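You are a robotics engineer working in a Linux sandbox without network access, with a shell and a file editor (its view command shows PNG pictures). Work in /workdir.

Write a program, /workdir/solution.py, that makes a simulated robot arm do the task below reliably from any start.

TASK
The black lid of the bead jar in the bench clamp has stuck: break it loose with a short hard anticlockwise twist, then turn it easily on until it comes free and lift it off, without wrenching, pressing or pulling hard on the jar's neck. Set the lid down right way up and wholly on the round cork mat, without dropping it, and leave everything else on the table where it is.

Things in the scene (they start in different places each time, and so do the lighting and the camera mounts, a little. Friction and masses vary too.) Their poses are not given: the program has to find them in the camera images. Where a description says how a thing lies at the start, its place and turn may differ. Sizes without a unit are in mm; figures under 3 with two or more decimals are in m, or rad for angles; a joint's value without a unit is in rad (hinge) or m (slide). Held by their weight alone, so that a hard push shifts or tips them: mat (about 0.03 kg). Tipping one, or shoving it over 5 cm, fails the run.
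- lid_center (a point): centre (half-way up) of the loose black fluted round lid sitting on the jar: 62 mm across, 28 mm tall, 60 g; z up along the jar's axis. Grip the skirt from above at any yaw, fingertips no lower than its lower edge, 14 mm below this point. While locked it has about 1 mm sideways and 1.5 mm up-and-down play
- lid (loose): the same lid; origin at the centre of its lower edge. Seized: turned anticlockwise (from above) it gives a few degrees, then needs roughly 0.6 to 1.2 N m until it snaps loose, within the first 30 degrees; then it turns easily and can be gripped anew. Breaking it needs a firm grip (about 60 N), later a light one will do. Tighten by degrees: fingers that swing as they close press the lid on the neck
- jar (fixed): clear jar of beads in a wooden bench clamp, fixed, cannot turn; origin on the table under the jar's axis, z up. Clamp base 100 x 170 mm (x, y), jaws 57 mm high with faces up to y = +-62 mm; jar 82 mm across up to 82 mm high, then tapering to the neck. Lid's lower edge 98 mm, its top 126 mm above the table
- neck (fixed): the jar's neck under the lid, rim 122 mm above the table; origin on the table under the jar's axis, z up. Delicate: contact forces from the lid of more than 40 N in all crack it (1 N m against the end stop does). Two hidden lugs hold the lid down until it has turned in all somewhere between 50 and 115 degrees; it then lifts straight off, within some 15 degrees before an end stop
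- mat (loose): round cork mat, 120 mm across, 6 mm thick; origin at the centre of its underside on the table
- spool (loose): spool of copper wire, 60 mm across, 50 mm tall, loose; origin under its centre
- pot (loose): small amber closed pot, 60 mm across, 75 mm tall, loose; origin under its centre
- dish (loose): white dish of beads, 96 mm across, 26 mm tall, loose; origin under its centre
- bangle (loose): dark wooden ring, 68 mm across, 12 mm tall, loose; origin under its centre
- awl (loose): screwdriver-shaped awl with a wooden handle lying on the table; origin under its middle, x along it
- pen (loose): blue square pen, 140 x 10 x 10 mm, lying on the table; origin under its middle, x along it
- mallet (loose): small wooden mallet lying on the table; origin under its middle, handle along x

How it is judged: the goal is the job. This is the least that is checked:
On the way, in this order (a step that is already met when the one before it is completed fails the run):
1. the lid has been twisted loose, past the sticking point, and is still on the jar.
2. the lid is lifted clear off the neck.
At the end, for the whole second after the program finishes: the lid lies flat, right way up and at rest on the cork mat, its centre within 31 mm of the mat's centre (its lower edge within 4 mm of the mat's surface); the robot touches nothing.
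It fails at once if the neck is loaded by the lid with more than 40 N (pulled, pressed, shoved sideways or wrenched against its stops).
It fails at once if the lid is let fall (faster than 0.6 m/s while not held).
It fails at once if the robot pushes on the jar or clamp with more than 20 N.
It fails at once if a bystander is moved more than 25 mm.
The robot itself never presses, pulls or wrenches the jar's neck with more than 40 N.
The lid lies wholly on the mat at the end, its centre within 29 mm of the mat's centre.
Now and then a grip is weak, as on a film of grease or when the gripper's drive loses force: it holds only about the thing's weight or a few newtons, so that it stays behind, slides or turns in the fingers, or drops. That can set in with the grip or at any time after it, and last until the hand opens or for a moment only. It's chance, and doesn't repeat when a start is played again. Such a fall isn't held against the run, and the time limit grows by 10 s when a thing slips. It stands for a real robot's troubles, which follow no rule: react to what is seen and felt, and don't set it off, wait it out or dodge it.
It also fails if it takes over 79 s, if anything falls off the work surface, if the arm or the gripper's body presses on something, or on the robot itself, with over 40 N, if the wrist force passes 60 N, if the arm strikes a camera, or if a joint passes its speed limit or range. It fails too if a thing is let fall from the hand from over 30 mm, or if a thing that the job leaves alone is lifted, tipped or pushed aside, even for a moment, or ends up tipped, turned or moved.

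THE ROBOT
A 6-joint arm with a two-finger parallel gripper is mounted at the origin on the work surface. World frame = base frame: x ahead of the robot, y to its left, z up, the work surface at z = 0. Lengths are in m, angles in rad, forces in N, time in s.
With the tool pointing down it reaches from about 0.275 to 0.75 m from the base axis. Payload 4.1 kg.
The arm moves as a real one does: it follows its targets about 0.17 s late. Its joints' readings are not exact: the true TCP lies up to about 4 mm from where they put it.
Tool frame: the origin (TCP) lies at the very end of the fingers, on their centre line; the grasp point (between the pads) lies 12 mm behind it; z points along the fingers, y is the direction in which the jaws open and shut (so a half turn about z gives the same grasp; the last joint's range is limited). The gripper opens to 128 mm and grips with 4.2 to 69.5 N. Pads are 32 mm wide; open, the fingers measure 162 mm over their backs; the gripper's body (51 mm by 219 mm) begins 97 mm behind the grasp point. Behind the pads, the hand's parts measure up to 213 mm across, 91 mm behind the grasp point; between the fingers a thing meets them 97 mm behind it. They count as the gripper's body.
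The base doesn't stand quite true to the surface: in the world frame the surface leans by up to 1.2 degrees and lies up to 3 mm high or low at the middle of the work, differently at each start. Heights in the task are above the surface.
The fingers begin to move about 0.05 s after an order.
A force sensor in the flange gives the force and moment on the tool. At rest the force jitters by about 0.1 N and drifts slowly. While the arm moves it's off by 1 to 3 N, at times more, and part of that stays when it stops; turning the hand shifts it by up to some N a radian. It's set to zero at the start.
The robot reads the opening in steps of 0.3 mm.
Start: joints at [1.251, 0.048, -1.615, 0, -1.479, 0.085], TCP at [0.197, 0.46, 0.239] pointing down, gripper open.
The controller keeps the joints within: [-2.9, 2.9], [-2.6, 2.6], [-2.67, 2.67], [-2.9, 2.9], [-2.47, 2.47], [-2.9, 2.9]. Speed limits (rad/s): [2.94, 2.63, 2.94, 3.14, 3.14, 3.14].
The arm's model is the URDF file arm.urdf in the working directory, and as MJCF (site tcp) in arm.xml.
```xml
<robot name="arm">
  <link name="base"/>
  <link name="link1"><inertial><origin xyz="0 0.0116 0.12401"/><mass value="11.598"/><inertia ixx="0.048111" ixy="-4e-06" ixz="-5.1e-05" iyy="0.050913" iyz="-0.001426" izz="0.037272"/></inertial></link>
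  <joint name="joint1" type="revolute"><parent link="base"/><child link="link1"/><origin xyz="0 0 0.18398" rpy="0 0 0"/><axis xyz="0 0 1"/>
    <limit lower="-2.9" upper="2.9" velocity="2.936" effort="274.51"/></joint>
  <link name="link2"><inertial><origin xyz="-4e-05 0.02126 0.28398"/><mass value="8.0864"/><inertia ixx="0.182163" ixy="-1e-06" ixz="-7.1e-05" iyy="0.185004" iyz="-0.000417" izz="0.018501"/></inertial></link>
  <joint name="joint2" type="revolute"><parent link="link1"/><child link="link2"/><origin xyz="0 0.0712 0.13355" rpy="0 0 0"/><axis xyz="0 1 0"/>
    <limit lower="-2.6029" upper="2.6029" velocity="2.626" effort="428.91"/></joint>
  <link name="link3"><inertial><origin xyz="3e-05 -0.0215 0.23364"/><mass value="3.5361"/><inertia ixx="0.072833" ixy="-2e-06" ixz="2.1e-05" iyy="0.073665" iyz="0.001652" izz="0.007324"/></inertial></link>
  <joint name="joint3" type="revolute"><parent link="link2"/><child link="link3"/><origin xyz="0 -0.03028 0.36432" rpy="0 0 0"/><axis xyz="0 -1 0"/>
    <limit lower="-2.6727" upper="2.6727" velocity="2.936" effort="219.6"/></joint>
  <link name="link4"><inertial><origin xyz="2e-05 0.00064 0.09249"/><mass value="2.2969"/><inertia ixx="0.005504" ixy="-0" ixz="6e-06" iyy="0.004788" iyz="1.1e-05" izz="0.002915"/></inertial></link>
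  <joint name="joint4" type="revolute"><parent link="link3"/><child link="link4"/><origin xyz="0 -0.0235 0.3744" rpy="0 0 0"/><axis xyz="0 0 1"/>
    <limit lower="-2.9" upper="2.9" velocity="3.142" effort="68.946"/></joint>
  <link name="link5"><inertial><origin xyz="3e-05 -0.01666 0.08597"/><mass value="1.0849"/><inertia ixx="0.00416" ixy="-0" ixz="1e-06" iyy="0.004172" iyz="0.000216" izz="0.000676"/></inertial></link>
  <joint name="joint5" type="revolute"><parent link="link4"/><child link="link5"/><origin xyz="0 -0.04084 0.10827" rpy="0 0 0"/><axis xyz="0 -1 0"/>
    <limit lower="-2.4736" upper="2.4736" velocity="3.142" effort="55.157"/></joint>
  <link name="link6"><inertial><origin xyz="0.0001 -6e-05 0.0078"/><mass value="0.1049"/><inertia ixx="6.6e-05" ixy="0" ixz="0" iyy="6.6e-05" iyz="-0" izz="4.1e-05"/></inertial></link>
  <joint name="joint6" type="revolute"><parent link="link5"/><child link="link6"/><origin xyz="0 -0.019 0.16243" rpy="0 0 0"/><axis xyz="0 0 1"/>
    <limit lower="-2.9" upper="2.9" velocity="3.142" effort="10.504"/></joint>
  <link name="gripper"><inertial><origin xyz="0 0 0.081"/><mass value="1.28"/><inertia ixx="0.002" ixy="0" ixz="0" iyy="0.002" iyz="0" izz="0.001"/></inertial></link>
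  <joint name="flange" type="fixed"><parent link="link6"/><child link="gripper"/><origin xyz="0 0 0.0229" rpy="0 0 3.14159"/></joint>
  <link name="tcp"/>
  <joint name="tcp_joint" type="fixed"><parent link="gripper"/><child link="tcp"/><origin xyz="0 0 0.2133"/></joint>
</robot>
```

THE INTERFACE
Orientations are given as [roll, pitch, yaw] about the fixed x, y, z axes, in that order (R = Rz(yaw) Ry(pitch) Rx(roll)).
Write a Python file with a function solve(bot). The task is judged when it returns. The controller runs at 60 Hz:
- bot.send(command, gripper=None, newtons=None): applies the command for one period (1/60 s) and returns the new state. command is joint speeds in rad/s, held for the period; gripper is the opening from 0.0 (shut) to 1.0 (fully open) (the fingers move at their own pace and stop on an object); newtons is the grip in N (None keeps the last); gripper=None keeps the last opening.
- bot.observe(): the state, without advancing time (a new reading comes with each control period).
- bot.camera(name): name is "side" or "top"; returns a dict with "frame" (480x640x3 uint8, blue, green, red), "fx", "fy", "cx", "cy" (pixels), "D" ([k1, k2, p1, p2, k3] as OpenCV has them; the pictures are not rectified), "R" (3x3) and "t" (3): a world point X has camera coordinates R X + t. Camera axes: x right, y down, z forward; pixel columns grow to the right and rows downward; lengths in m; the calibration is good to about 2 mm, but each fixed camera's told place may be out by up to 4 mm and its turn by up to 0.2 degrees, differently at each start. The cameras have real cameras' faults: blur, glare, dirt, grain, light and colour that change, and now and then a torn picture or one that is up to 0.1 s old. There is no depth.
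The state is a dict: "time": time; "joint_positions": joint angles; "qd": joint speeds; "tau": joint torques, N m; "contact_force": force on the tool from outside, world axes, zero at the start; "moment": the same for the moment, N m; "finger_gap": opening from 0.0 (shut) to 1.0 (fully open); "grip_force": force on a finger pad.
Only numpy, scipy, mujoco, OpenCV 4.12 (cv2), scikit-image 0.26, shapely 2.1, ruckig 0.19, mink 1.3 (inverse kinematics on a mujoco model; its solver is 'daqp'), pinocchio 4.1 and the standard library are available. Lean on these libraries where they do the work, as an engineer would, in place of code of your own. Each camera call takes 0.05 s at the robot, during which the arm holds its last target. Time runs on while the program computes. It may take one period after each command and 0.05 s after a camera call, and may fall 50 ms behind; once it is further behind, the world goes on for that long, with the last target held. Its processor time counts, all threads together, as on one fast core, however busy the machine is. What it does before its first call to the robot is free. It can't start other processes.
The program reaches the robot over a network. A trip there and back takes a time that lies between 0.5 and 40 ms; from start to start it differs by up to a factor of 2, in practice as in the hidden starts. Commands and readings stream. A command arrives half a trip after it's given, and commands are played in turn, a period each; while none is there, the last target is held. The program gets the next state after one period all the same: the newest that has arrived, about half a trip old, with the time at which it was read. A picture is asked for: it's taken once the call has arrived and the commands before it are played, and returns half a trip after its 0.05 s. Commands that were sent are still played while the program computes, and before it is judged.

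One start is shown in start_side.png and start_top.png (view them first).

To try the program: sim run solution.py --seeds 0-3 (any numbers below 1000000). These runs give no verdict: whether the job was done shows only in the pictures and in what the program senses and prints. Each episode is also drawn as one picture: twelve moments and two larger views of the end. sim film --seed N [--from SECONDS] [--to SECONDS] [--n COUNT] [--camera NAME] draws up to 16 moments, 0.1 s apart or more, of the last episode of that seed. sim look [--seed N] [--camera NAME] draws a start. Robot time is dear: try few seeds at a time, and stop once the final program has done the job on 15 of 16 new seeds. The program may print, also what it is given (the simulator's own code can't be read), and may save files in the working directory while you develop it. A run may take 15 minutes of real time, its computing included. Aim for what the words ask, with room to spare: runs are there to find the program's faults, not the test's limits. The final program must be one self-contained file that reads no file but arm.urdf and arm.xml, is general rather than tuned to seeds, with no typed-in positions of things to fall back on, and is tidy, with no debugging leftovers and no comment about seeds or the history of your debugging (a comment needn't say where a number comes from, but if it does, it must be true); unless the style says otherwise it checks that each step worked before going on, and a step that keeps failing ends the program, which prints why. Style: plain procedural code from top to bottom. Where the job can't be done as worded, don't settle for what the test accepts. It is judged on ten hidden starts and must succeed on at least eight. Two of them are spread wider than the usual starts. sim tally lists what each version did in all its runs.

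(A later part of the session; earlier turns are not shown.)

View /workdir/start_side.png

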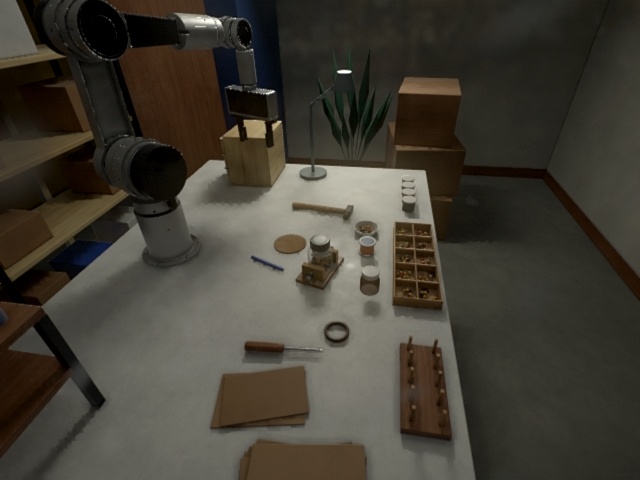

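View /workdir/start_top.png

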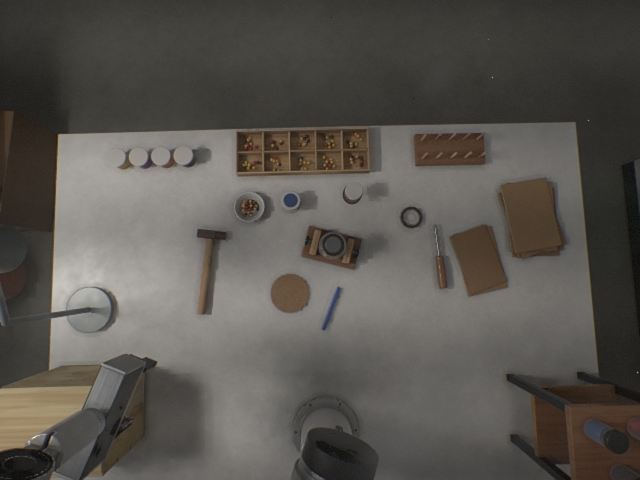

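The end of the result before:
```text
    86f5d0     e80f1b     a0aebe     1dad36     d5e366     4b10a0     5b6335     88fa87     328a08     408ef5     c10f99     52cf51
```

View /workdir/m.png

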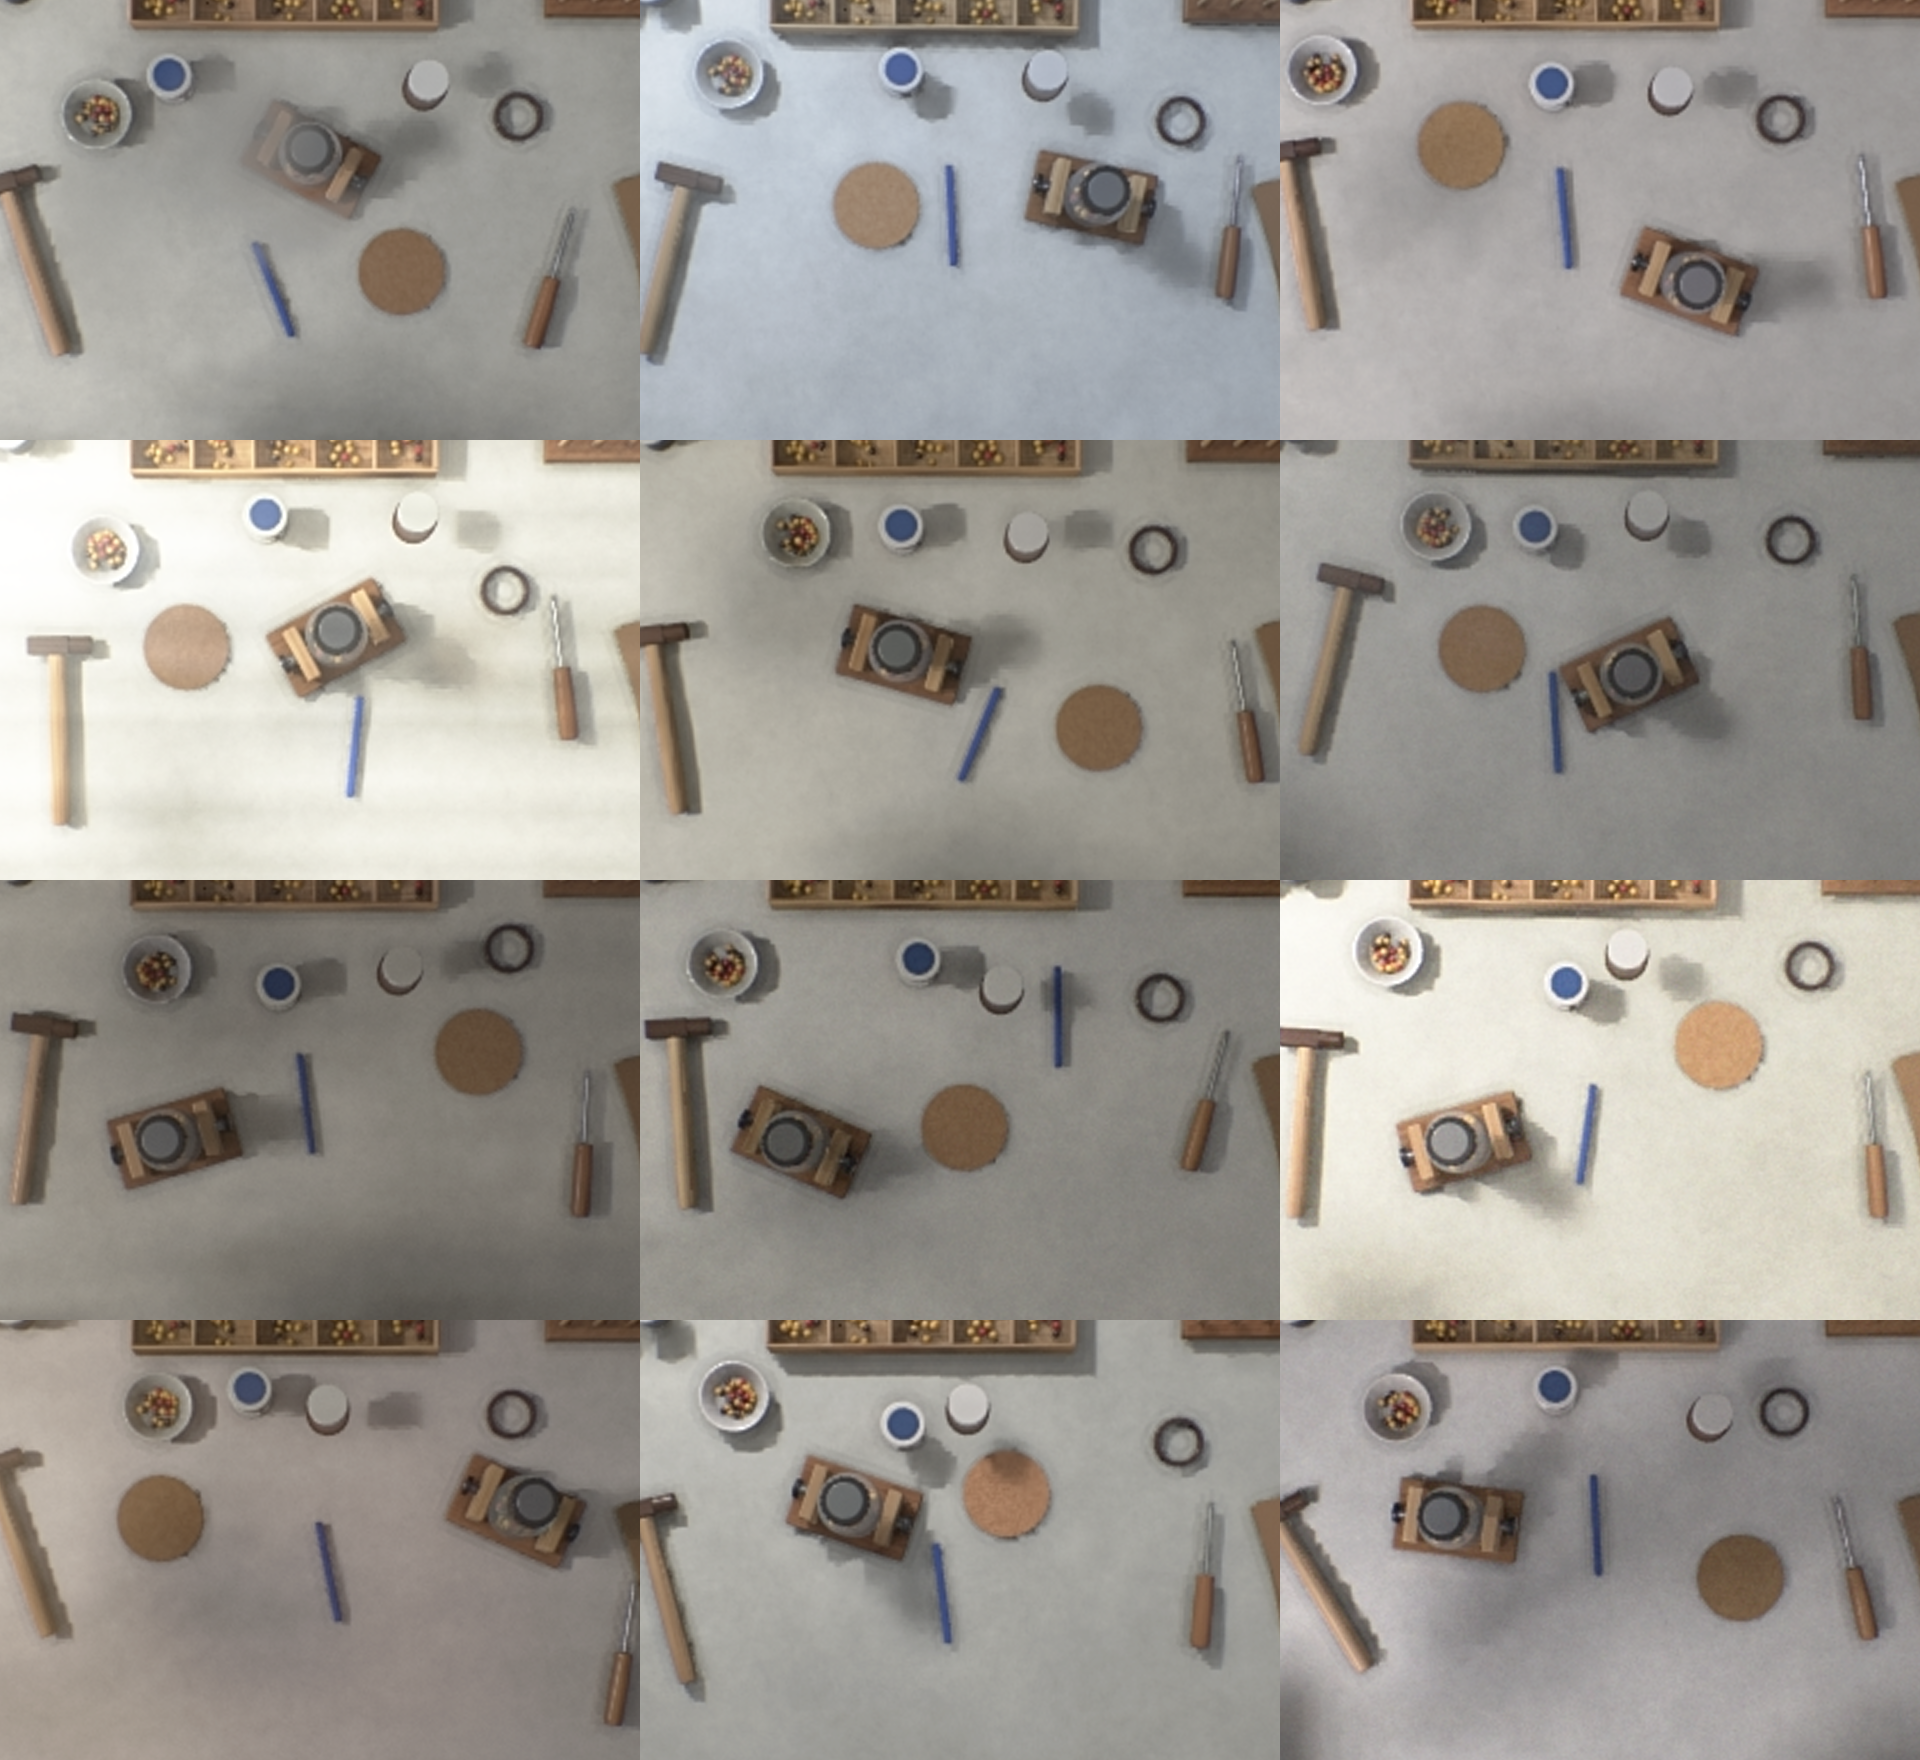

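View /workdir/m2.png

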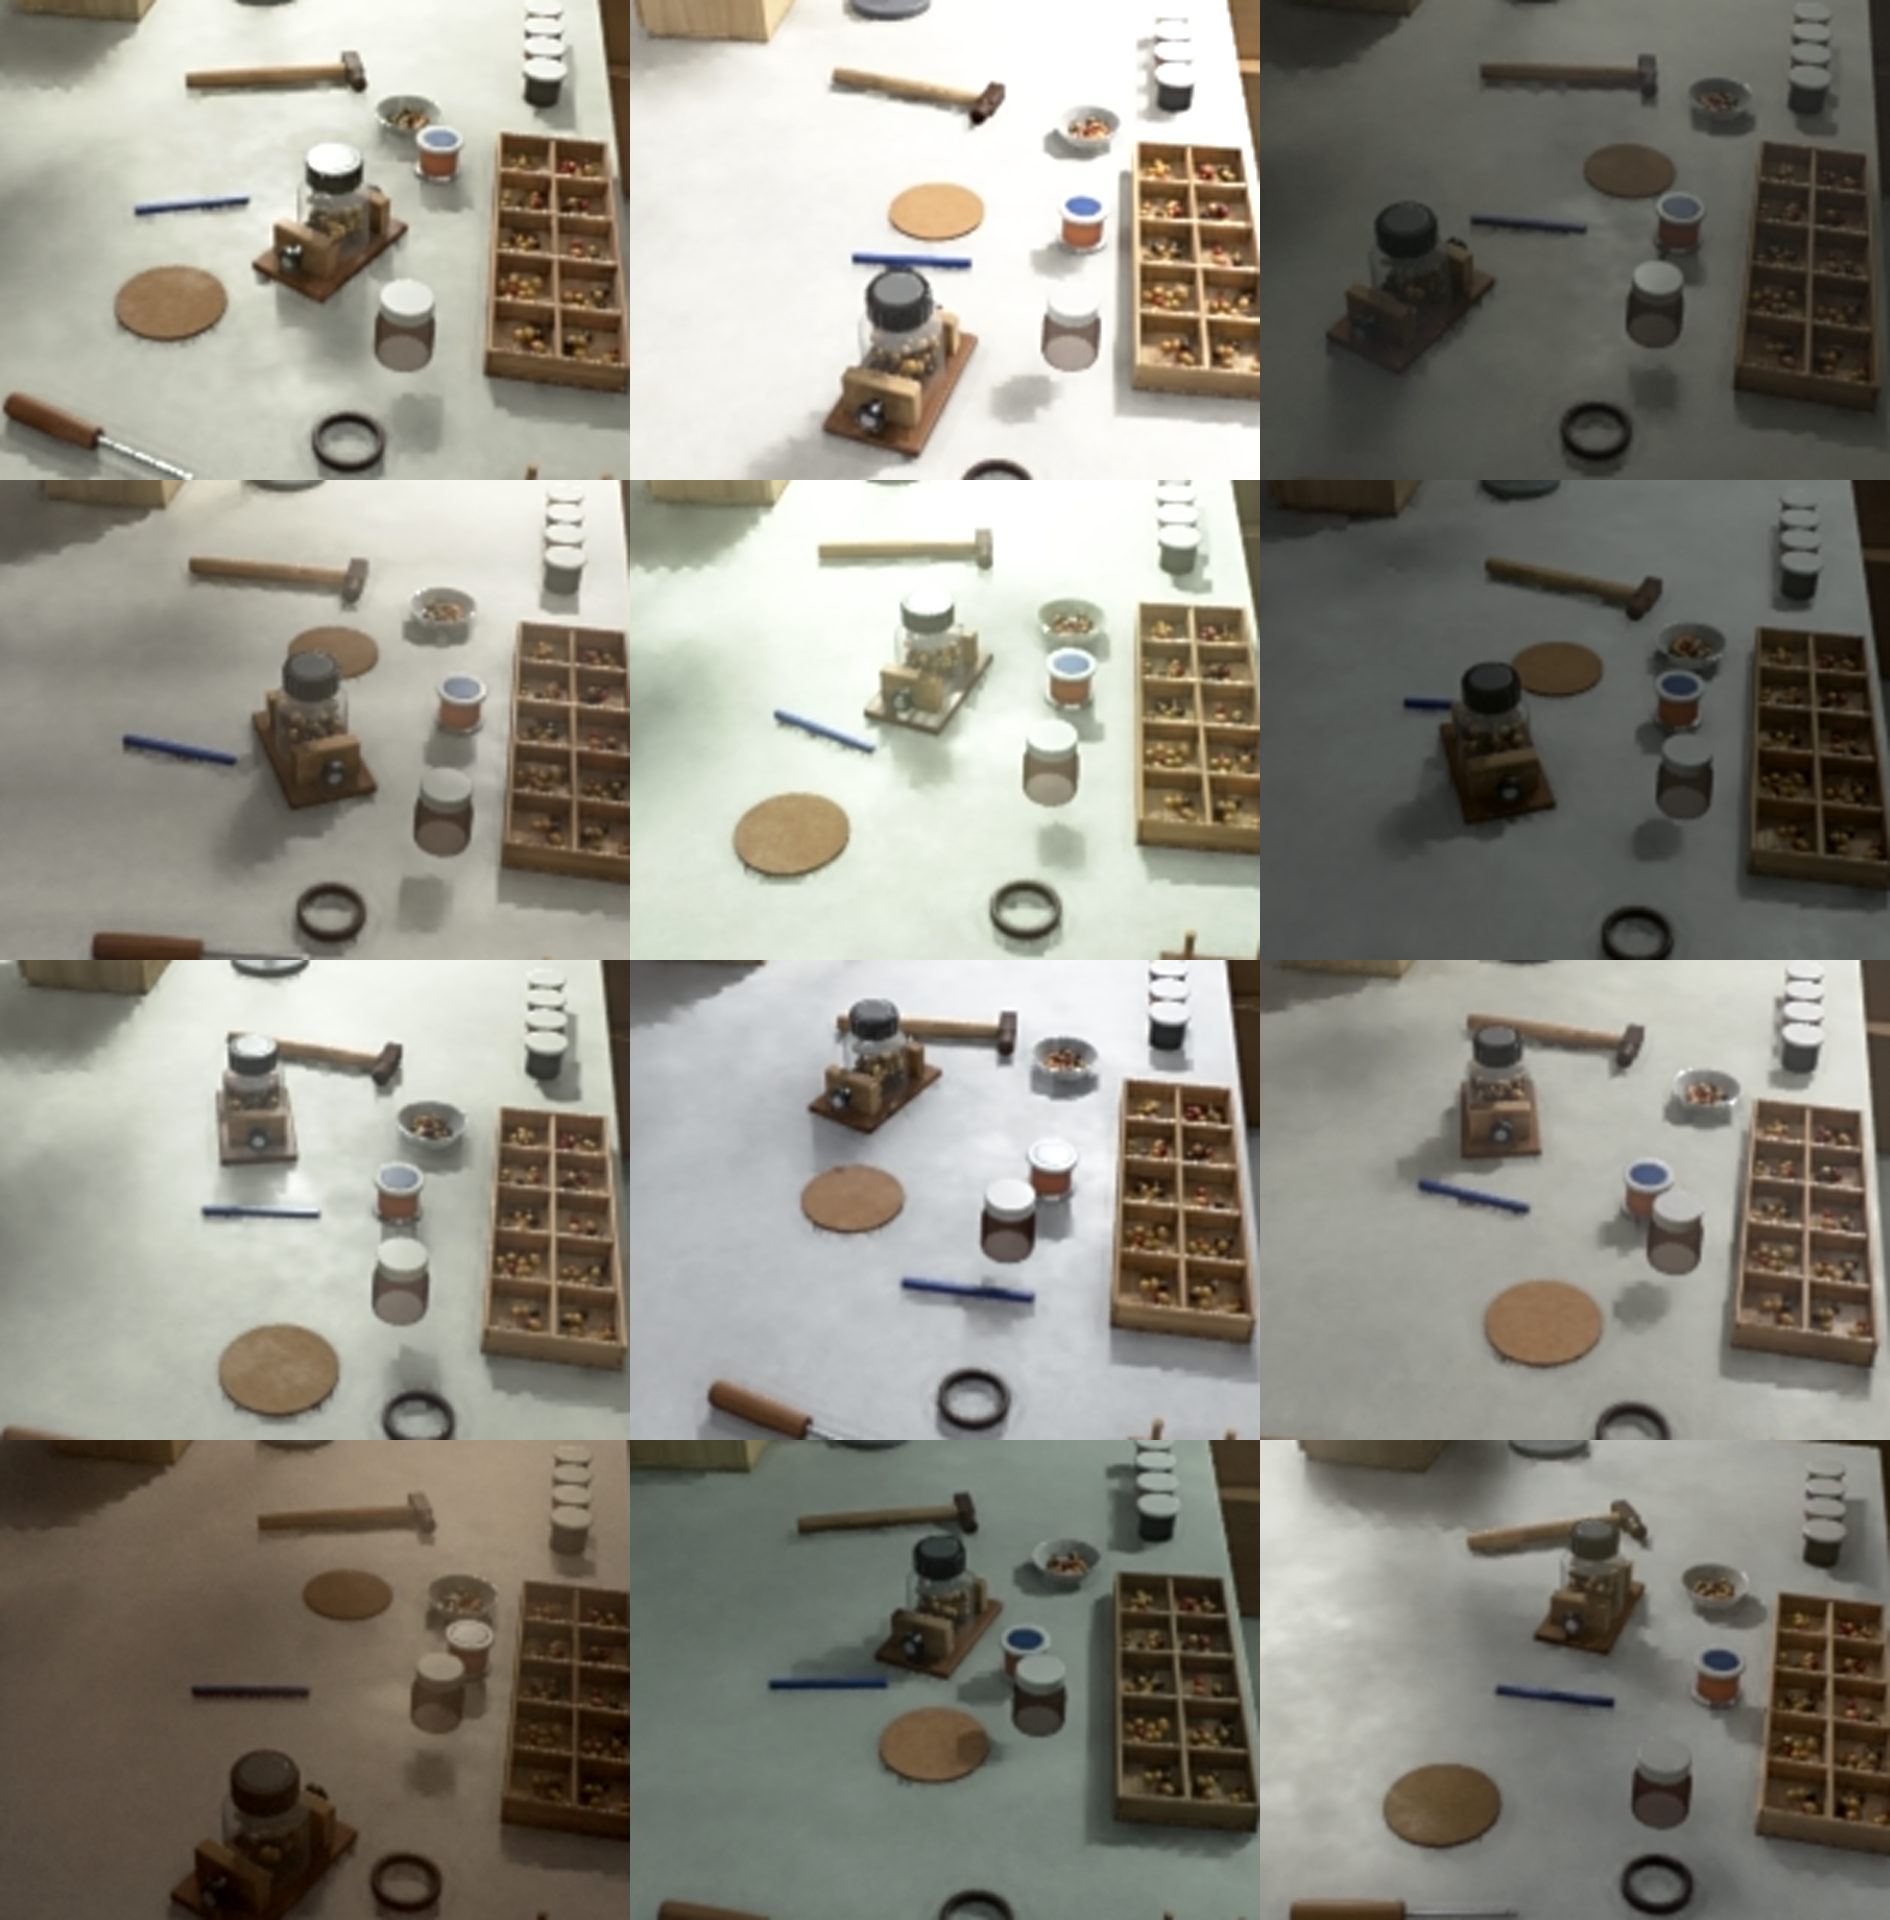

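```bash
cd /workdir; cat > vis.py <<'E'
import cv2, numpy as np
PIXEL=0.002
VIEW_X=(0.18,0.82); VIEW_Y=(-0.50,0.50)
SPOKES=np.linspace(0,2*np.pi,24,endpoint=False)
def project(cam,P):
    K=np.array([[cam['fx'],0,cam['cx']],[0,cam['fy'],cam['cy']],[0,0,1]])
    n=(P@np.asarray(cam['R']).T+cam['t']); x=n[...,0]/n[...,2]; y=n[...,1]/n[...,2]
    k1,k2,p1,p2,k3=cam['D']; r=x*x+y*y; g=1+r*(k1+r*(k2+r*k3))
    return (cam['fx']*(x*g+2*p1*x*y+p2*(r+2*x*x))+cam['cx']).astype(np.float32),(cam['fy']*(y*g+p1*(r+2*y*y)+2*p2*x*y)+cam['cy']).astype(np.float32)
def sample(cam,img,x,y,z):
    u,v=project(cam,np.stack([x,y,np.full_like(x,z)],-1))
    return cv2.remap(img,u,v,cv2.INTER_LINEAR,borderMode=cv2.BORDER_REPLICATE)
GX,GY=np.meshgrid(np.arange(*VIEW_X,PIXEL),np.arange(*VIEW_Y,PIXEL),indexing='ij')
def around(m,r):
    out=[]
    for a in SPOKES:
        M=np.float32([[1,0,-r*np.sin(a)/PIXEL],[0,1,-r*np.cos(a)/PIXEL]])
        out.append(cv2.warpAffine(m,M,m.shape[::-1],borderMode=cv2.BORDER_REPLICATE))
    return np.array(out)
def feats(cam):
    f=np.log(cam['frame'].astype(np.float32)+8)
    light=f.mean(2); warm=cv2.GaussianBlur(f[...,2]-f[...,0],(0,0),0.8)
    return light,warm
E
cat > t.py <<'E'
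from vis import *
import pickle,glob,time
rows=[]
for f in sorted(glob.glob('data/*.pkl')):
    d=pickle.load(open(f,'rb')); c=dict(d['top'][0]); c['frame']=np.median([k['frame'] for k in d['top']],0)
    t=time.time()
    L,W=feats(c)
    w=sample(c,W,GX,GY,.006); base=np.median(w); 
    s=np.sort(around(w,.050)-around(w,.070),0)[3:10].mean(0)
    i=np.unravel_index(s.argmax(),s.shape); s2=s.copy(); s2[np.hypot(GX-GX[i],GY-GY[i])<.04]=-1
    l=sample(c,L,GX,GY,.126); w2=sample(c,W,GX,GY,.126)-base
    ring=np.sort(around(l,.017)-around(l,.027),0)[3:12].mean(0)
    wood=np.clip(around(w2,.05)/.3,0,1).mean(0)
    sc=np.maximum(ring,0)*wood
    j=np.unravel_index(sc.argmax(),s.shape); s3=sc.copy(); s3[np.hypot(GX-GX[j],GY-GY[j])<.03]=-1
    print(f,'mat %.3f %.3f s %.2f/%.2f'%(GX[i],GY[i],s[i],s2.max()),'lid %.3f %.3f ring %.2f wood %.2f  %.3f/%.3f'%(GX[j],GY[j],ring[j],wood[j],sc[j],s3.max()),'%.2f'%(time.time()-t))
    x,y=np.meshgrid(GX[j]+np.arange(.06,-.06,-.0004),GY[j]+np.arange(.06,-.06,-.0004),indexing='ij')
    rows.append(sample(c,c['frame'].astype(np.uint8),x,y,.126))
    r=np.arange(0,.05,.002)[:,None]
    if len(rows)<4: print(np.round(sample(c,L,GX[j]+r*np.cos(SPOKES),GY[j]+r*np.sin(SPOKES),.126).mean(1),2))
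rows.append(rows[0]*0)
cv2.imwrite('m.png',np.vstack([np.hstack(rows[i:i+5]) for i in (0,5,10)]))
E
python t.py
```

View /workdir/m.png

```text
data/129051.pkl mat 0.460 -0.110 s 0.39/0.02 lid 0.614 0.014 ring 0.14 wood 0.46  0.065/0.061 0.15
[4.79 4.79 4.79 4.79 4.79 4.79 4.79 4.79 4.79 4.79 4.79 4.72 4.62 4.56
 4.55 4.6  4.72 4.8  4.79 4.76 4.74 4.71 4.69 4.71 4.73]
data/1dad36.pkl mat 0.552 0.116 s 0.39/0.05 lid 0.562 -0.182 ring 0.51 wood 0.62  0.313/0.188 0.09
[4.72 4.72 4.72 4.72 4.72 4.72 4.72 4.73 4.73 4.74 4.71 4.58 4.36 4.22
 4.22 4.39 4.64 4.79 4.83 4.84 4.83 4.81 4.77 4.74 4.7 ]
data/328a08.pkl mat 0.630 0.194 s 0.41/0.06 lid 0.444 -0.122 ring 0.53 wood 0.77  0.411/0.075 0.08
[4.75 4.75 4.75 4.75 4.75 4.75 4.75 4.75 4.75 4.76 4.75 4.61 4.37 4.23
 4.21 4.37 4.66 4.8  4.79 4.71 4.67 4.65 4.62 4.59 4.58]
data/408ef5.pkl mat 0.550 0.184 s 0.24/0.02 lid 0.562 -0.022 ring 0.36 wood 0.74  0.262/0.140 0.09
data/4b10a0.pkl mat 0.440 -0.188 s 0.40/0.04 lid 0.540 0.078 ring 0.51 wood 0.77  0.394/0.098 0.09
data/52cf51.pkl mat 0.542 0.164 s 0.37/0.07 lid 0.508 -0.040 ring 0.49 wood 0.76  0.373/0.064 0.09
data/5b6335.pkl mat 0.594 -0.220 s 0.39/0.05 lid 0.476 0.200 ring 0.49 wood 0.68  0.331/0.082 0.09
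data/86f5d0.pkl mat 0.494 -0.006 s 0.44/0.09 lid 0.474 0.218 ring 0.51 wood 0.72  0.367/0.076 0.09
data/88fa87.pkl mat 0.606 -0.164 s 0.41/0.05 lid 0.474 0.188 ring 0.59 wood 0.69  0.404/0.086 0.09
data/a0aebe.pkl mat 0.562 0.220 s 0.39/0.06 lid 0.572 -0.268 ring 0.49 wood 0.52  0.258/0.173 0.10
data/c10f99.pkl mat 0.596 -0.066 s 0.46/0.06 lid 0.574 0.144 ring 0.55 wood 0.77  0.426/0.232 0.11
data/d5e366.pkl mat 0.476 -0.192 s 0.43/0.08 lid 0.556 0.198 ring 0.60 wood 0.71  0.422/0.101 0.11
data/e80f1b.pkl mat 0.438 -0.128 s 0.40/0.03 lid 0.546 0.058 ring 0.60 wood 0.76  0.451/0.094 0.10
data/f4a297.pkl mat 0.576 0.126 s 0.43/0.03 lid 0.528 -0.078 ring 0.47 wood 0.79  0.371/0.175 0.11
```

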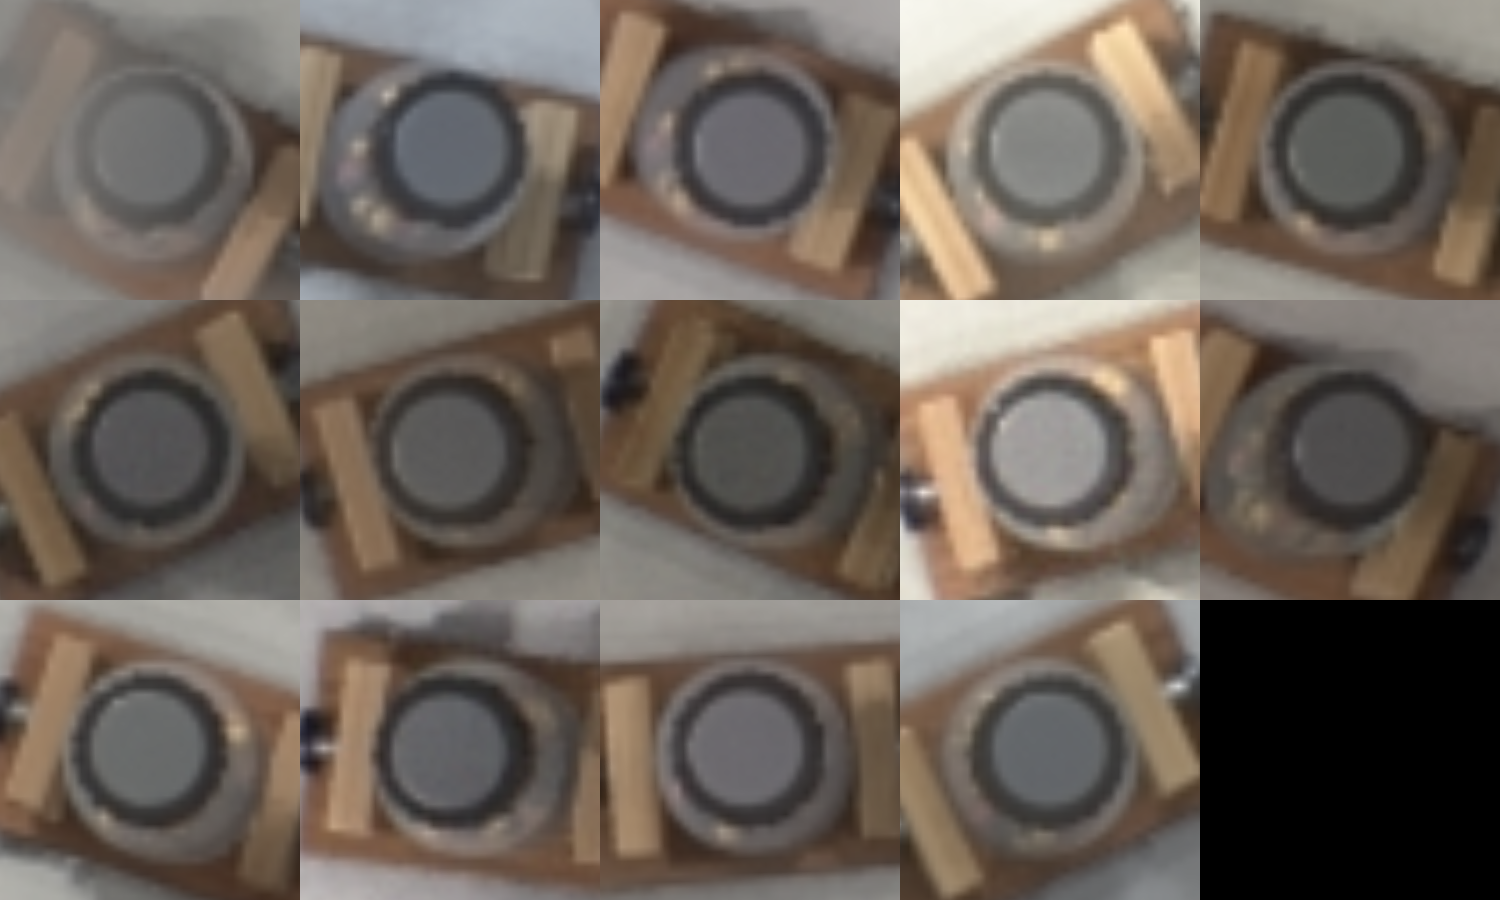

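```bash
cd /workdir; cat > base.py <<'E'
import cv2
import mink
import mujoco
import numpy as np
import ruckig
from scipy.spatial.transform import Rotation
from skimage.feature import peak_local_max

DT = 1 / 60
FULL_OPENING = 0.128
LID_TOP = 0.126
PIXEL = 0.002
GRID_X, GRID_Y = np.meshgrid(np.arange(0.18, 0.82, PIXEL), np.arange(-0.5, 0.5, PIXEL), indexing="ij")
SPOKES = np.linspace(0, 2 * np.pi, 24, endpoint=False)

def photograph(bot):
    shots = [bot.camera("top") for _ in range(5)]
    log = np.log(np.median([s["frame"] for s in shots], axis=0).astype(np.float32) + 8)
    warmth = cv2.GaussianBlur(log[..., 2] - log[..., 0], (0, 0), 0.8)
    return dict(shots[0], light=log.mean(axis=2), warmth=warmth)

def sample(photo, channel, x, y, z):
    p = np.stack([x, y, np.full_like(x, z)], axis=-1) @ np.transpose(photo["R"]) + photo["t"]
    a, b = p[..., 0] / p[..., 2], p[..., 1] / p[..., 2]
    k1, k2, p1, p2, k3 = photo["D"]
    r2 = a * a + b * b
    radial = 1 + r2 * (k1 + r2 * (k2 + r2 * k3))
    u = photo["fx"] * (a * radial + 2 * p1 * a * b + p2 * (r2 + 2 * a * a)) + photo["cx"]
    v = photo["fy"] * (b * radial + 2 * p2 * a * b + p1 * (r2 + 2 * b * b)) + photo["cy"]
    return cv2.remap(photo[channel], np.float32(u), np.float32(v), cv2.INTER_LINEAR, borderMode=cv2.BORDER_REPLICATE)

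def rings(photo, z):
    offsets = np.arange(-17, 18) * PIXEL
    radius = np.hypot(*np.meshgrid(offsets, offsets))
    template = np.float32(np.interp(radius, [0.020, 0.025, 0.029, 0.034], [1, 0, 0, 1]))
    plan = sample(photo, "light", GRID_X, GRID_Y, z)
    match = cv2.matchTemplate(plan, template, cv2.TM_CCOEFF_NORMED, mask=np.float32(radius < 0.033))
    match = np.pad(np.nan_to_num(match, posinf=0, neginf=0), 17)
    peaks = peak_local_max(match, min_distance=10, threshold_abs=0.4, num_peaks=8)
    return [(np.array([GRID_X[i, j], GRID_Y[i, j]]), match[i, j]) for i, j in peaks]

def jaw_contrast(photo, xy):
    along = np.linspace(-0.025, 0.025, 9)
    c, s = np.cos(SPOKES)[:, None], np.sin(SPOKES)[:, None]
    jaws = sample(photo, "warmth", xy[0] + 0.054 * c - along * s, xy[1] + 0.054 * s + along * c, 0.057).mean(axis=1)
    middle = sample(photo, "warmth", xy[0] + 0.01 * c, xy[1] + 0.01 * s, LID_TOP).mean()
    return np.minimum(jaws[:12], jaws[12:]).max() - middle

def connect(bot):
    model = mujoco.MjModel.from_xml_path("arm.xml")
    rig = {"bot": bot, "target": mink.Configuration(model), "actual": mink.Configuration(model),
           "task": mink.FrameTask("tcp", "site", position_cost=1.0, orientation_cost=1.0)}
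    rig["state"] = bot.observe()
    rig["target"].update(np.array(rig["state"]["joint_positions"]))
    rig["pose"] = pose_of(rig["target"], 0)
    return rig

def pose_of(configuration, near):
    frame = configuration.get_transform_frame_to_world("tcp", "site")
    x_axis = frame.rotation().as_matrix()[:, 0]
    yaw = np.arctan2(x_axis[1], x_axis[0])
    return np.append(frame.translation(), near + (yaw - near + np.pi) % (2 * np.pi) - np.pi)

def step(rig, pose, gap=None, newtons=None):
    rig["pose"] = np.array(pose)
    turn = mink.SO3.from_rpy_radians(np.pi, 0, pose[3])
    rig["task"].set_target(mink.SE3.from_rotation_and_translation(turn, rig["pose"][:3]))
    speeds = mink.solve_ik(rig["target"], [rig["task"]], DT, "daqp", damping=1e-9)
    speeds /= max(1, np.abs(speeds).max() / 2.0)
    rig["target"].integrate_inplace(speeds, DT)
    rig["state"] = rig["bot"].send(speeds, gripper=None if gap is None else gap / FULL_OPENING, newtons=newtons)

def hold(rig, seconds, gap=None, newtons=None):
    F=[]
    for _ in range(round(seconds / DT)):
        step(rig, rig["pose"], gap, newtons)
        F.append(np.r_[rig["state"]["contact_force"],rig["state"]["moment"]])
    return np.mean(F[-8:],0)

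def move(rig, goal, speed=0.35, gap=None):
    request = ruckig.InputParameter(4)
    request.current_position, request.target_position = list(rig["pose"]), list(goal)
    request.max_velocity = [speed] * 3 + [1.4]
    request.max_acceleration = [0.8] * 3 + [4.0]
    request.max_jerk = [5.0] * 3 + [25.0]
    request.synchronization = ruckig.Synchronization.Phase
    path = ruckig.Trajectory(4)
    ruckig.Ruckig(4).calculate(request, path)
    for t in np.arange(DT, path.duration + DT, DT):
        step(rig, path.at_time(min(t, path.duration))[0], gap)
E
cat > t.py <<'E'
from base import *
import pickle,glob,time,types
for f in sorted(glob.glob('data/*.pkl')):
    d=pickle.load(open(f,'rb')); it=iter(d['top'])
    p=photograph(types.SimpleNamespace(camera=lambda n:next(it)))
    print(f,[(np.round(xy,3).tolist(),round(float(m),2),round(float(jaw_contrast(p,xy)),2)) for xy,m in rings(p,.126)][:4])
rig=connect(types.SimpleNamespace(observe=lambda:d['s'][0],send=lambda *a,**k:d['s'][0]))
print(rig['pose'])
t=time.time();move(rig,[.5,0,.2,rig['pose'][3]-1.2]);print(time.time()-t,rig['target'].q,pose_of(rig['target'],0))
E
python t.py
```

```text
data/129051.pkl [([0.654, -0.248], 0.91, 0.01), ([0.614, 0.014], 0.67, 0.14), ([0.712, -0.018], 0.6, 0.01), ([0.698, -0.134], 0.58, 0.03)]
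data/1dad36.pkl [([0.648, -0.276], 0.94, 0.0), ([0.562, -0.182], 0.92, 0.35), ([0.258, -0.2], 0.67, 0.0), ([0.26, 0.158], 0.61, -0.0)]
data/328a08.pkl [([0.444, -0.122], 0.94, 0.42), ([0.652, -0.226], 0.93, -0.0), ([0.688, -0.088], 0.63, 0.04), ([0.764, 0.404], 0.54, 0.01)]
data/408ef5.pkl [([0.612, -0.232], 0.94, -0.01), ([0.562, -0.022], 0.87, 0.38), ([0.67, 0.348], 0.63, 0.01), ([0.536, -0.246], 0.62, 0.02)]
data/4b10a0.pkl [([0.662, -0.242], 0.94, 0.0), ([0.54, 0.078], 0.89, 0.43), ([0.55, -0.258], 0.59, 0.01), ([0.68, -0.082], 0.58, 0.03)]
data/52cf51.pkl [([0.674, -0.238], 0.94, 0.0), ([0.508, -0.04], 0.93, 0.4), ([0.248, -0.098], 0.63, -0.0), ([0.644, 0.458], 0.61, 0.0)]
data/5b6335.pkl [([0.714, -0.236], 0.93, 0.01), ([0.476, 0.2], 0.88, 0.41), ([0.688, -0.1], 0.61, -0.0), ([0.452, -0.208], 0.6, 0.01)]
data/86f5d0.pkl [([0.652, -0.25], 0.92, 0.0), ([0.474, 0.216], 0.86, 0.41), ([0.664, -0.052], 0.6, -0.0), ([0.622, 0.086], 0.54, -0.0)]
data/88fa87.pkl [([0.692, -0.262], 0.95, -0.0), ([0.474, 0.188], 0.88, 0.41), ([0.214, -0.116], 0.6, 0.01), ([0.71, -0.034], 0.51, 0.07)]
data/a0aebe.pkl [([0.682, -0.24], 0.95, 0.0), ([0.572, -0.268], 0.91, 0.45), ([0.692, -0.008], 0.63, 0.04), ([0.402, -0.158], 0.55, -0.0)]
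data/c10f99.pkl [([0.646, -0.274], 0.91, 0.0), ([0.574, 0.144], 0.89, 0.42), ([0.518, -0.14], 0.64, -0.0), ([0.69, -0.01], 0.56, 0.02)]
data/d5e366.pkl [([0.686, -0.23], 0.96, 0.0), ([0.556, 0.198], 0.86, 0.44), ([0.25, -0.1], 0.64, 0.0), ([0.68, -0.138], 0.63, -0.01)]
data/e80f1b.pkl [([0.672, -0.262], 0.92, 0.01), ([0.546, 0.058], 0.92, 0.41), ([0.626, -0.192], 0.66, 0.0), ([0.28, -0.196], 0.59, -0.0)]
data/f4a297.pkl [([0.664, -0.186], 0.93, -0.0), ([0.528, -0.078], 0.89, 0.41), ([0.716, -0.116], 0.64, 0.02), ([0.292, 0.238], 0.62, 0.0)]
[0.19687214 0.4595573  0.23849566 1.16595121]
0.01728367805480957 [ 8.49421083e-02  6.21640082e-02 -1.68043421e+00 -1.86422258e-15
 -1.39899443e+00  1.18993550e-01] [ 5.00000000e-01 -5.01073512e-13  2.00000000e-01 -3.40487885e-02]
```

```bash
cd /workdir; cat > wrap.py <<'E'

_solve = solve
def solve(bot):
    import pickle, hashlib, types, traceback
    log=[]; cams=[]
    def send(c,gripper=None,newtons=None):
        s=bot.send(c,gripper=gripper,newtons=newtons); log.append((np.array(c),gripper,newtons,s)); return s
    def camera(n):
        c=bot.camera(n); cams.append((len(log),n,c)); return c
    try:
        _solve(types.SimpleNamespace(send=send,camera=camera,observe=bot.observe))
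    finally:
        h=hashlib.md5(np.asarray(cams[0][2]['t']).tobytes()).hexdigest()[:6]
        pickle.dump((log,cams),open(f'logs/{h}.pkl','wb')); print('log',h)
E
mkdir -p logs; cat > e1.py <<'E'
def solve(bot):
    rig=connect(bot); p=photograph(bot)
    xy=max(rings(p,.126),key=lambda c:c[1]*jaw_contrast(p,c[0]))[0]
    b=np.arctan2(xy[1],xy[0])
    move(rig,[*xy,.22,b+.57],gap=0.0)
    move(rig,[*xy,.142,b+.57])
    z=hold(rig,.6,newtons=8)
    while rig['state']['contact_force'][2]-z[2]<2.5 and rig['pose'][2]>.11:
        step(rig,rig['pose']+[0,0,-.005*DT,0])
    rig['actual'].update(rig['state']['joint_positions']); a=pose_of(rig['actual'],0)
    print(xy,a,rig['pose'])
    move(rig,a,speed=.05); hold(rig,.6)
    move(rig,a+[0,0,.012,0]); hold(rig,1.2,gap=.1)
    move(rig,a+[0,0,-.02,0],speed=.05)
    z=hold(rig,.6); 
    print(hold(rig,1.5,gap=0,newtons=6)-z,rig['state']['finger_gap']*128)
    for i in range(150):
        f=rig['state']['contact_force']-z[:3]
        y=np.array([np.sin(rig['pose'][3]),-np.cos(rig['pose'][3]),0])
        step(rig,rig['pose']+np.r_[y*np.clip((f@y)*.0005,-.005,.005)*DT,0])
    print(hold(rig,.3)-z,rig['state']['finger_gap']*128,rig['pose'])
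    hold(rig,.6,gap=.09)
    move(rig,rig['pose']-[0,0,0,np.pi/2])
    z=hold(rig,.6); 
    print(hold(rig,1.5,gap=0,newtons=6)-z,rig['state']['finger_gap']*128)
    for i in range(150):
        f=rig['state']['contact_force']-z[:3]
        y=np.array([np.sin(rig['pose'][3]),-np.cos(rig['pose'][3]),0])
        step(rig,rig['pose']+np.r_[y*np.clip((f@y)*.0005,-.005,.005)*DT,0])
    print(hold(rig,.3)-z,rig['state']['finger_gap']*128,rig['pose'])
    for n in np.linspace(6,62,90):
        step(rig,rig['pose'],newtons=n)
        if np.linalg.norm(rig['state']['contact_force']-z[:3])>18: break
    else:
        print(hold(rig,.3)-z)
        for i in range(150):
            f=rig['state']['contact_force']-z[:3]
            if np.linalg.norm(f)>20: break
            step(rig,rig['pose']+np.r_[f*.0001*DT,.25*DT])
    hold(rig,.3)
    hold(rig,.6,gap=.09)
E
cat base.py e1.py wrap.py > dev.py; sim run dev.py --seeds 1
cat > plot.py <<'E'
import pickle,sys,numpy as np,cv2
from base import *
def load(h):
    log,cams=pickle.load(open(f'logs/{h}.pkl','rb'))
    m=mujoco.MjModel.from_xml_path('arm.xml'); c=mink.Configuration(m)
    S=[l[3] for l in log]; t=np.array([s['time'] for s in S]); q=np.array([s['joint_positions'] for s in S])
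    qc=q[0]+np.cumsum([l[0] for l in log],0)/60
    def P(Q):
        o=[]
        for x in Q: c.update(x); o.append(pose_of(c,0))
        o=np.array(o); o[:,3]=np.unwrap(o[:,3]); return o
    return dict(t=t,q=q,qc=qc,p=P(q),pc=P(qc),F=np.array([s['contact_force'] for s in S]),M=np.array([s['moment'] for s in S]),gap=np.array([s['finger_gap'] for s in S])*128,gf=np.array([s['grip_force'] for s in S]),cams=cams,tau=np.array([s['tau'] for s in S]))
def draw(t,panels,fn='m.png',W=1700,H=210):
    im=np.full((H*len(panels),W,3),255,np.uint8); col=[(0,0,220),(0,150,0),(220,0,0),(0,0,0),(200,0,200),(0,160,200)]
    for k,(name,ys) in enumerate(panels):
        ys=np.array(ys); lo,hi=ys.min(),ys.max()+1e-9
        X=lambda x:(70+(x-t[0])/(t[-1]-t[0])*(W-80)); Y=lambda y:k*H+H-18-(y-lo)/(hi-lo)*(H-36)
        for v in np.linspace(lo,hi,5):
            cv2.line(im,(70,int(Y(v))),(W,int(Y(v))),(225,225,225)); cv2.putText(im,'%.2f'%v,(2,int(Y(v))+4),0,.42,(0,0,0))
        for v in np.arange(np.ceil(t[0]),t[-1],1):
            cv2.line(im,(int(X(v)),k*H+16),(int(X(v)),k*H+H-16),(225,225,225)); cv2.putText(im,'%d'%v,(int(X(v))-5,k*H+H-3),0,.4,(0,0,0))
        for y,c in zip(ys,col): cv2.polylines(im,[np.int32(np.c_[X(t),Y(y)])],False,c,1,cv2.LINE_AA)
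        cv2.putText(im,name,(80,k*H+13),0,.5,(0,0,0))
    cv2.imwrite(fn,im)
if __name__=='__main__':
    d=load(sys.argv[1]); a,b=float(sys.argv[2]),float(sys.argv[3]); m=(d['t']>a)&(d['t']<b)
    d={k:v[m] for k,v in d.items() if k!='cams'}; r=np.median(d['p'],0)
    draw(d['t'],[('xy mm (act, cmd)',np.c_[d['p'][:,:2]-r[:2],d['pc'][:,:2]-r[:2]].T.clip(-.012,.012)*1e3),('z',np.array([d['p'][:,2],d['pc'][:,2]]).clip(r[2]-.03,r[2]+.03)*1e3),('yaw',np.degrees([d['p'][:,3],d['pc'][:,3]])),('F',d['F'].T),('Mxy',d['M'].T[:2]),('Mz',d['M'].T[2:]),('gap',[d['gap'].clip(55,75)]),('grip',[d['gf']])],sys.argv[4] if len(sys.argv)>4 else 'm.png')
E
python plot.py f4a297 3 40
```

View /workdir/m.png

```text
seed 1: ran (29.1 s, 0.05 s of it while the program computed)
  peaks (forces smoothed over 0.04 s; joint_speed as a share of its limit): {'wrist_N': 15.13, 'joint_speed': 0.44}
  printed:
    [ 0.528 -0.078] [ 0.52801256 -0.0780453   0.1257039   0.42333581] [ 0.528      -0.078       0.12491667  0.42333351]
    [  3.22861602 -11.82013849  -2.42116792  -2.55718797  -0.72815097
      -0.01762811] 66.86879377431906
    [-1.86434793e+00 -9.29304762e-01  8.03946496e+00 -2.32337370e-01
      4.14934122e-01  4.38990395e-03] 61.95598443579766 [ 0.52999344 -0.08244158  0.1057039   0.42333581]
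    [-5.52734757  0.65029397  8.45599588  0.20737388  1.43738596 -0.0502597 ] 61.68305058365758
    [ 0.29537127 -0.54972141 -1.10939058  0.01074956  0.00273039  0.00333886] 61.68305058365758 [ 0.52771806 -0.08346682  0.1057039  -1.14746052]
    [ 4.64941245e-01 -5.01030822e-01 -1.01358786e+00  1.01251595e-02
     -8.99177710e-04  2.24168317e-03]
    log f4a297
seed 1 drawn, picture: /workdir/pics/film_15_1.png
1 run
```

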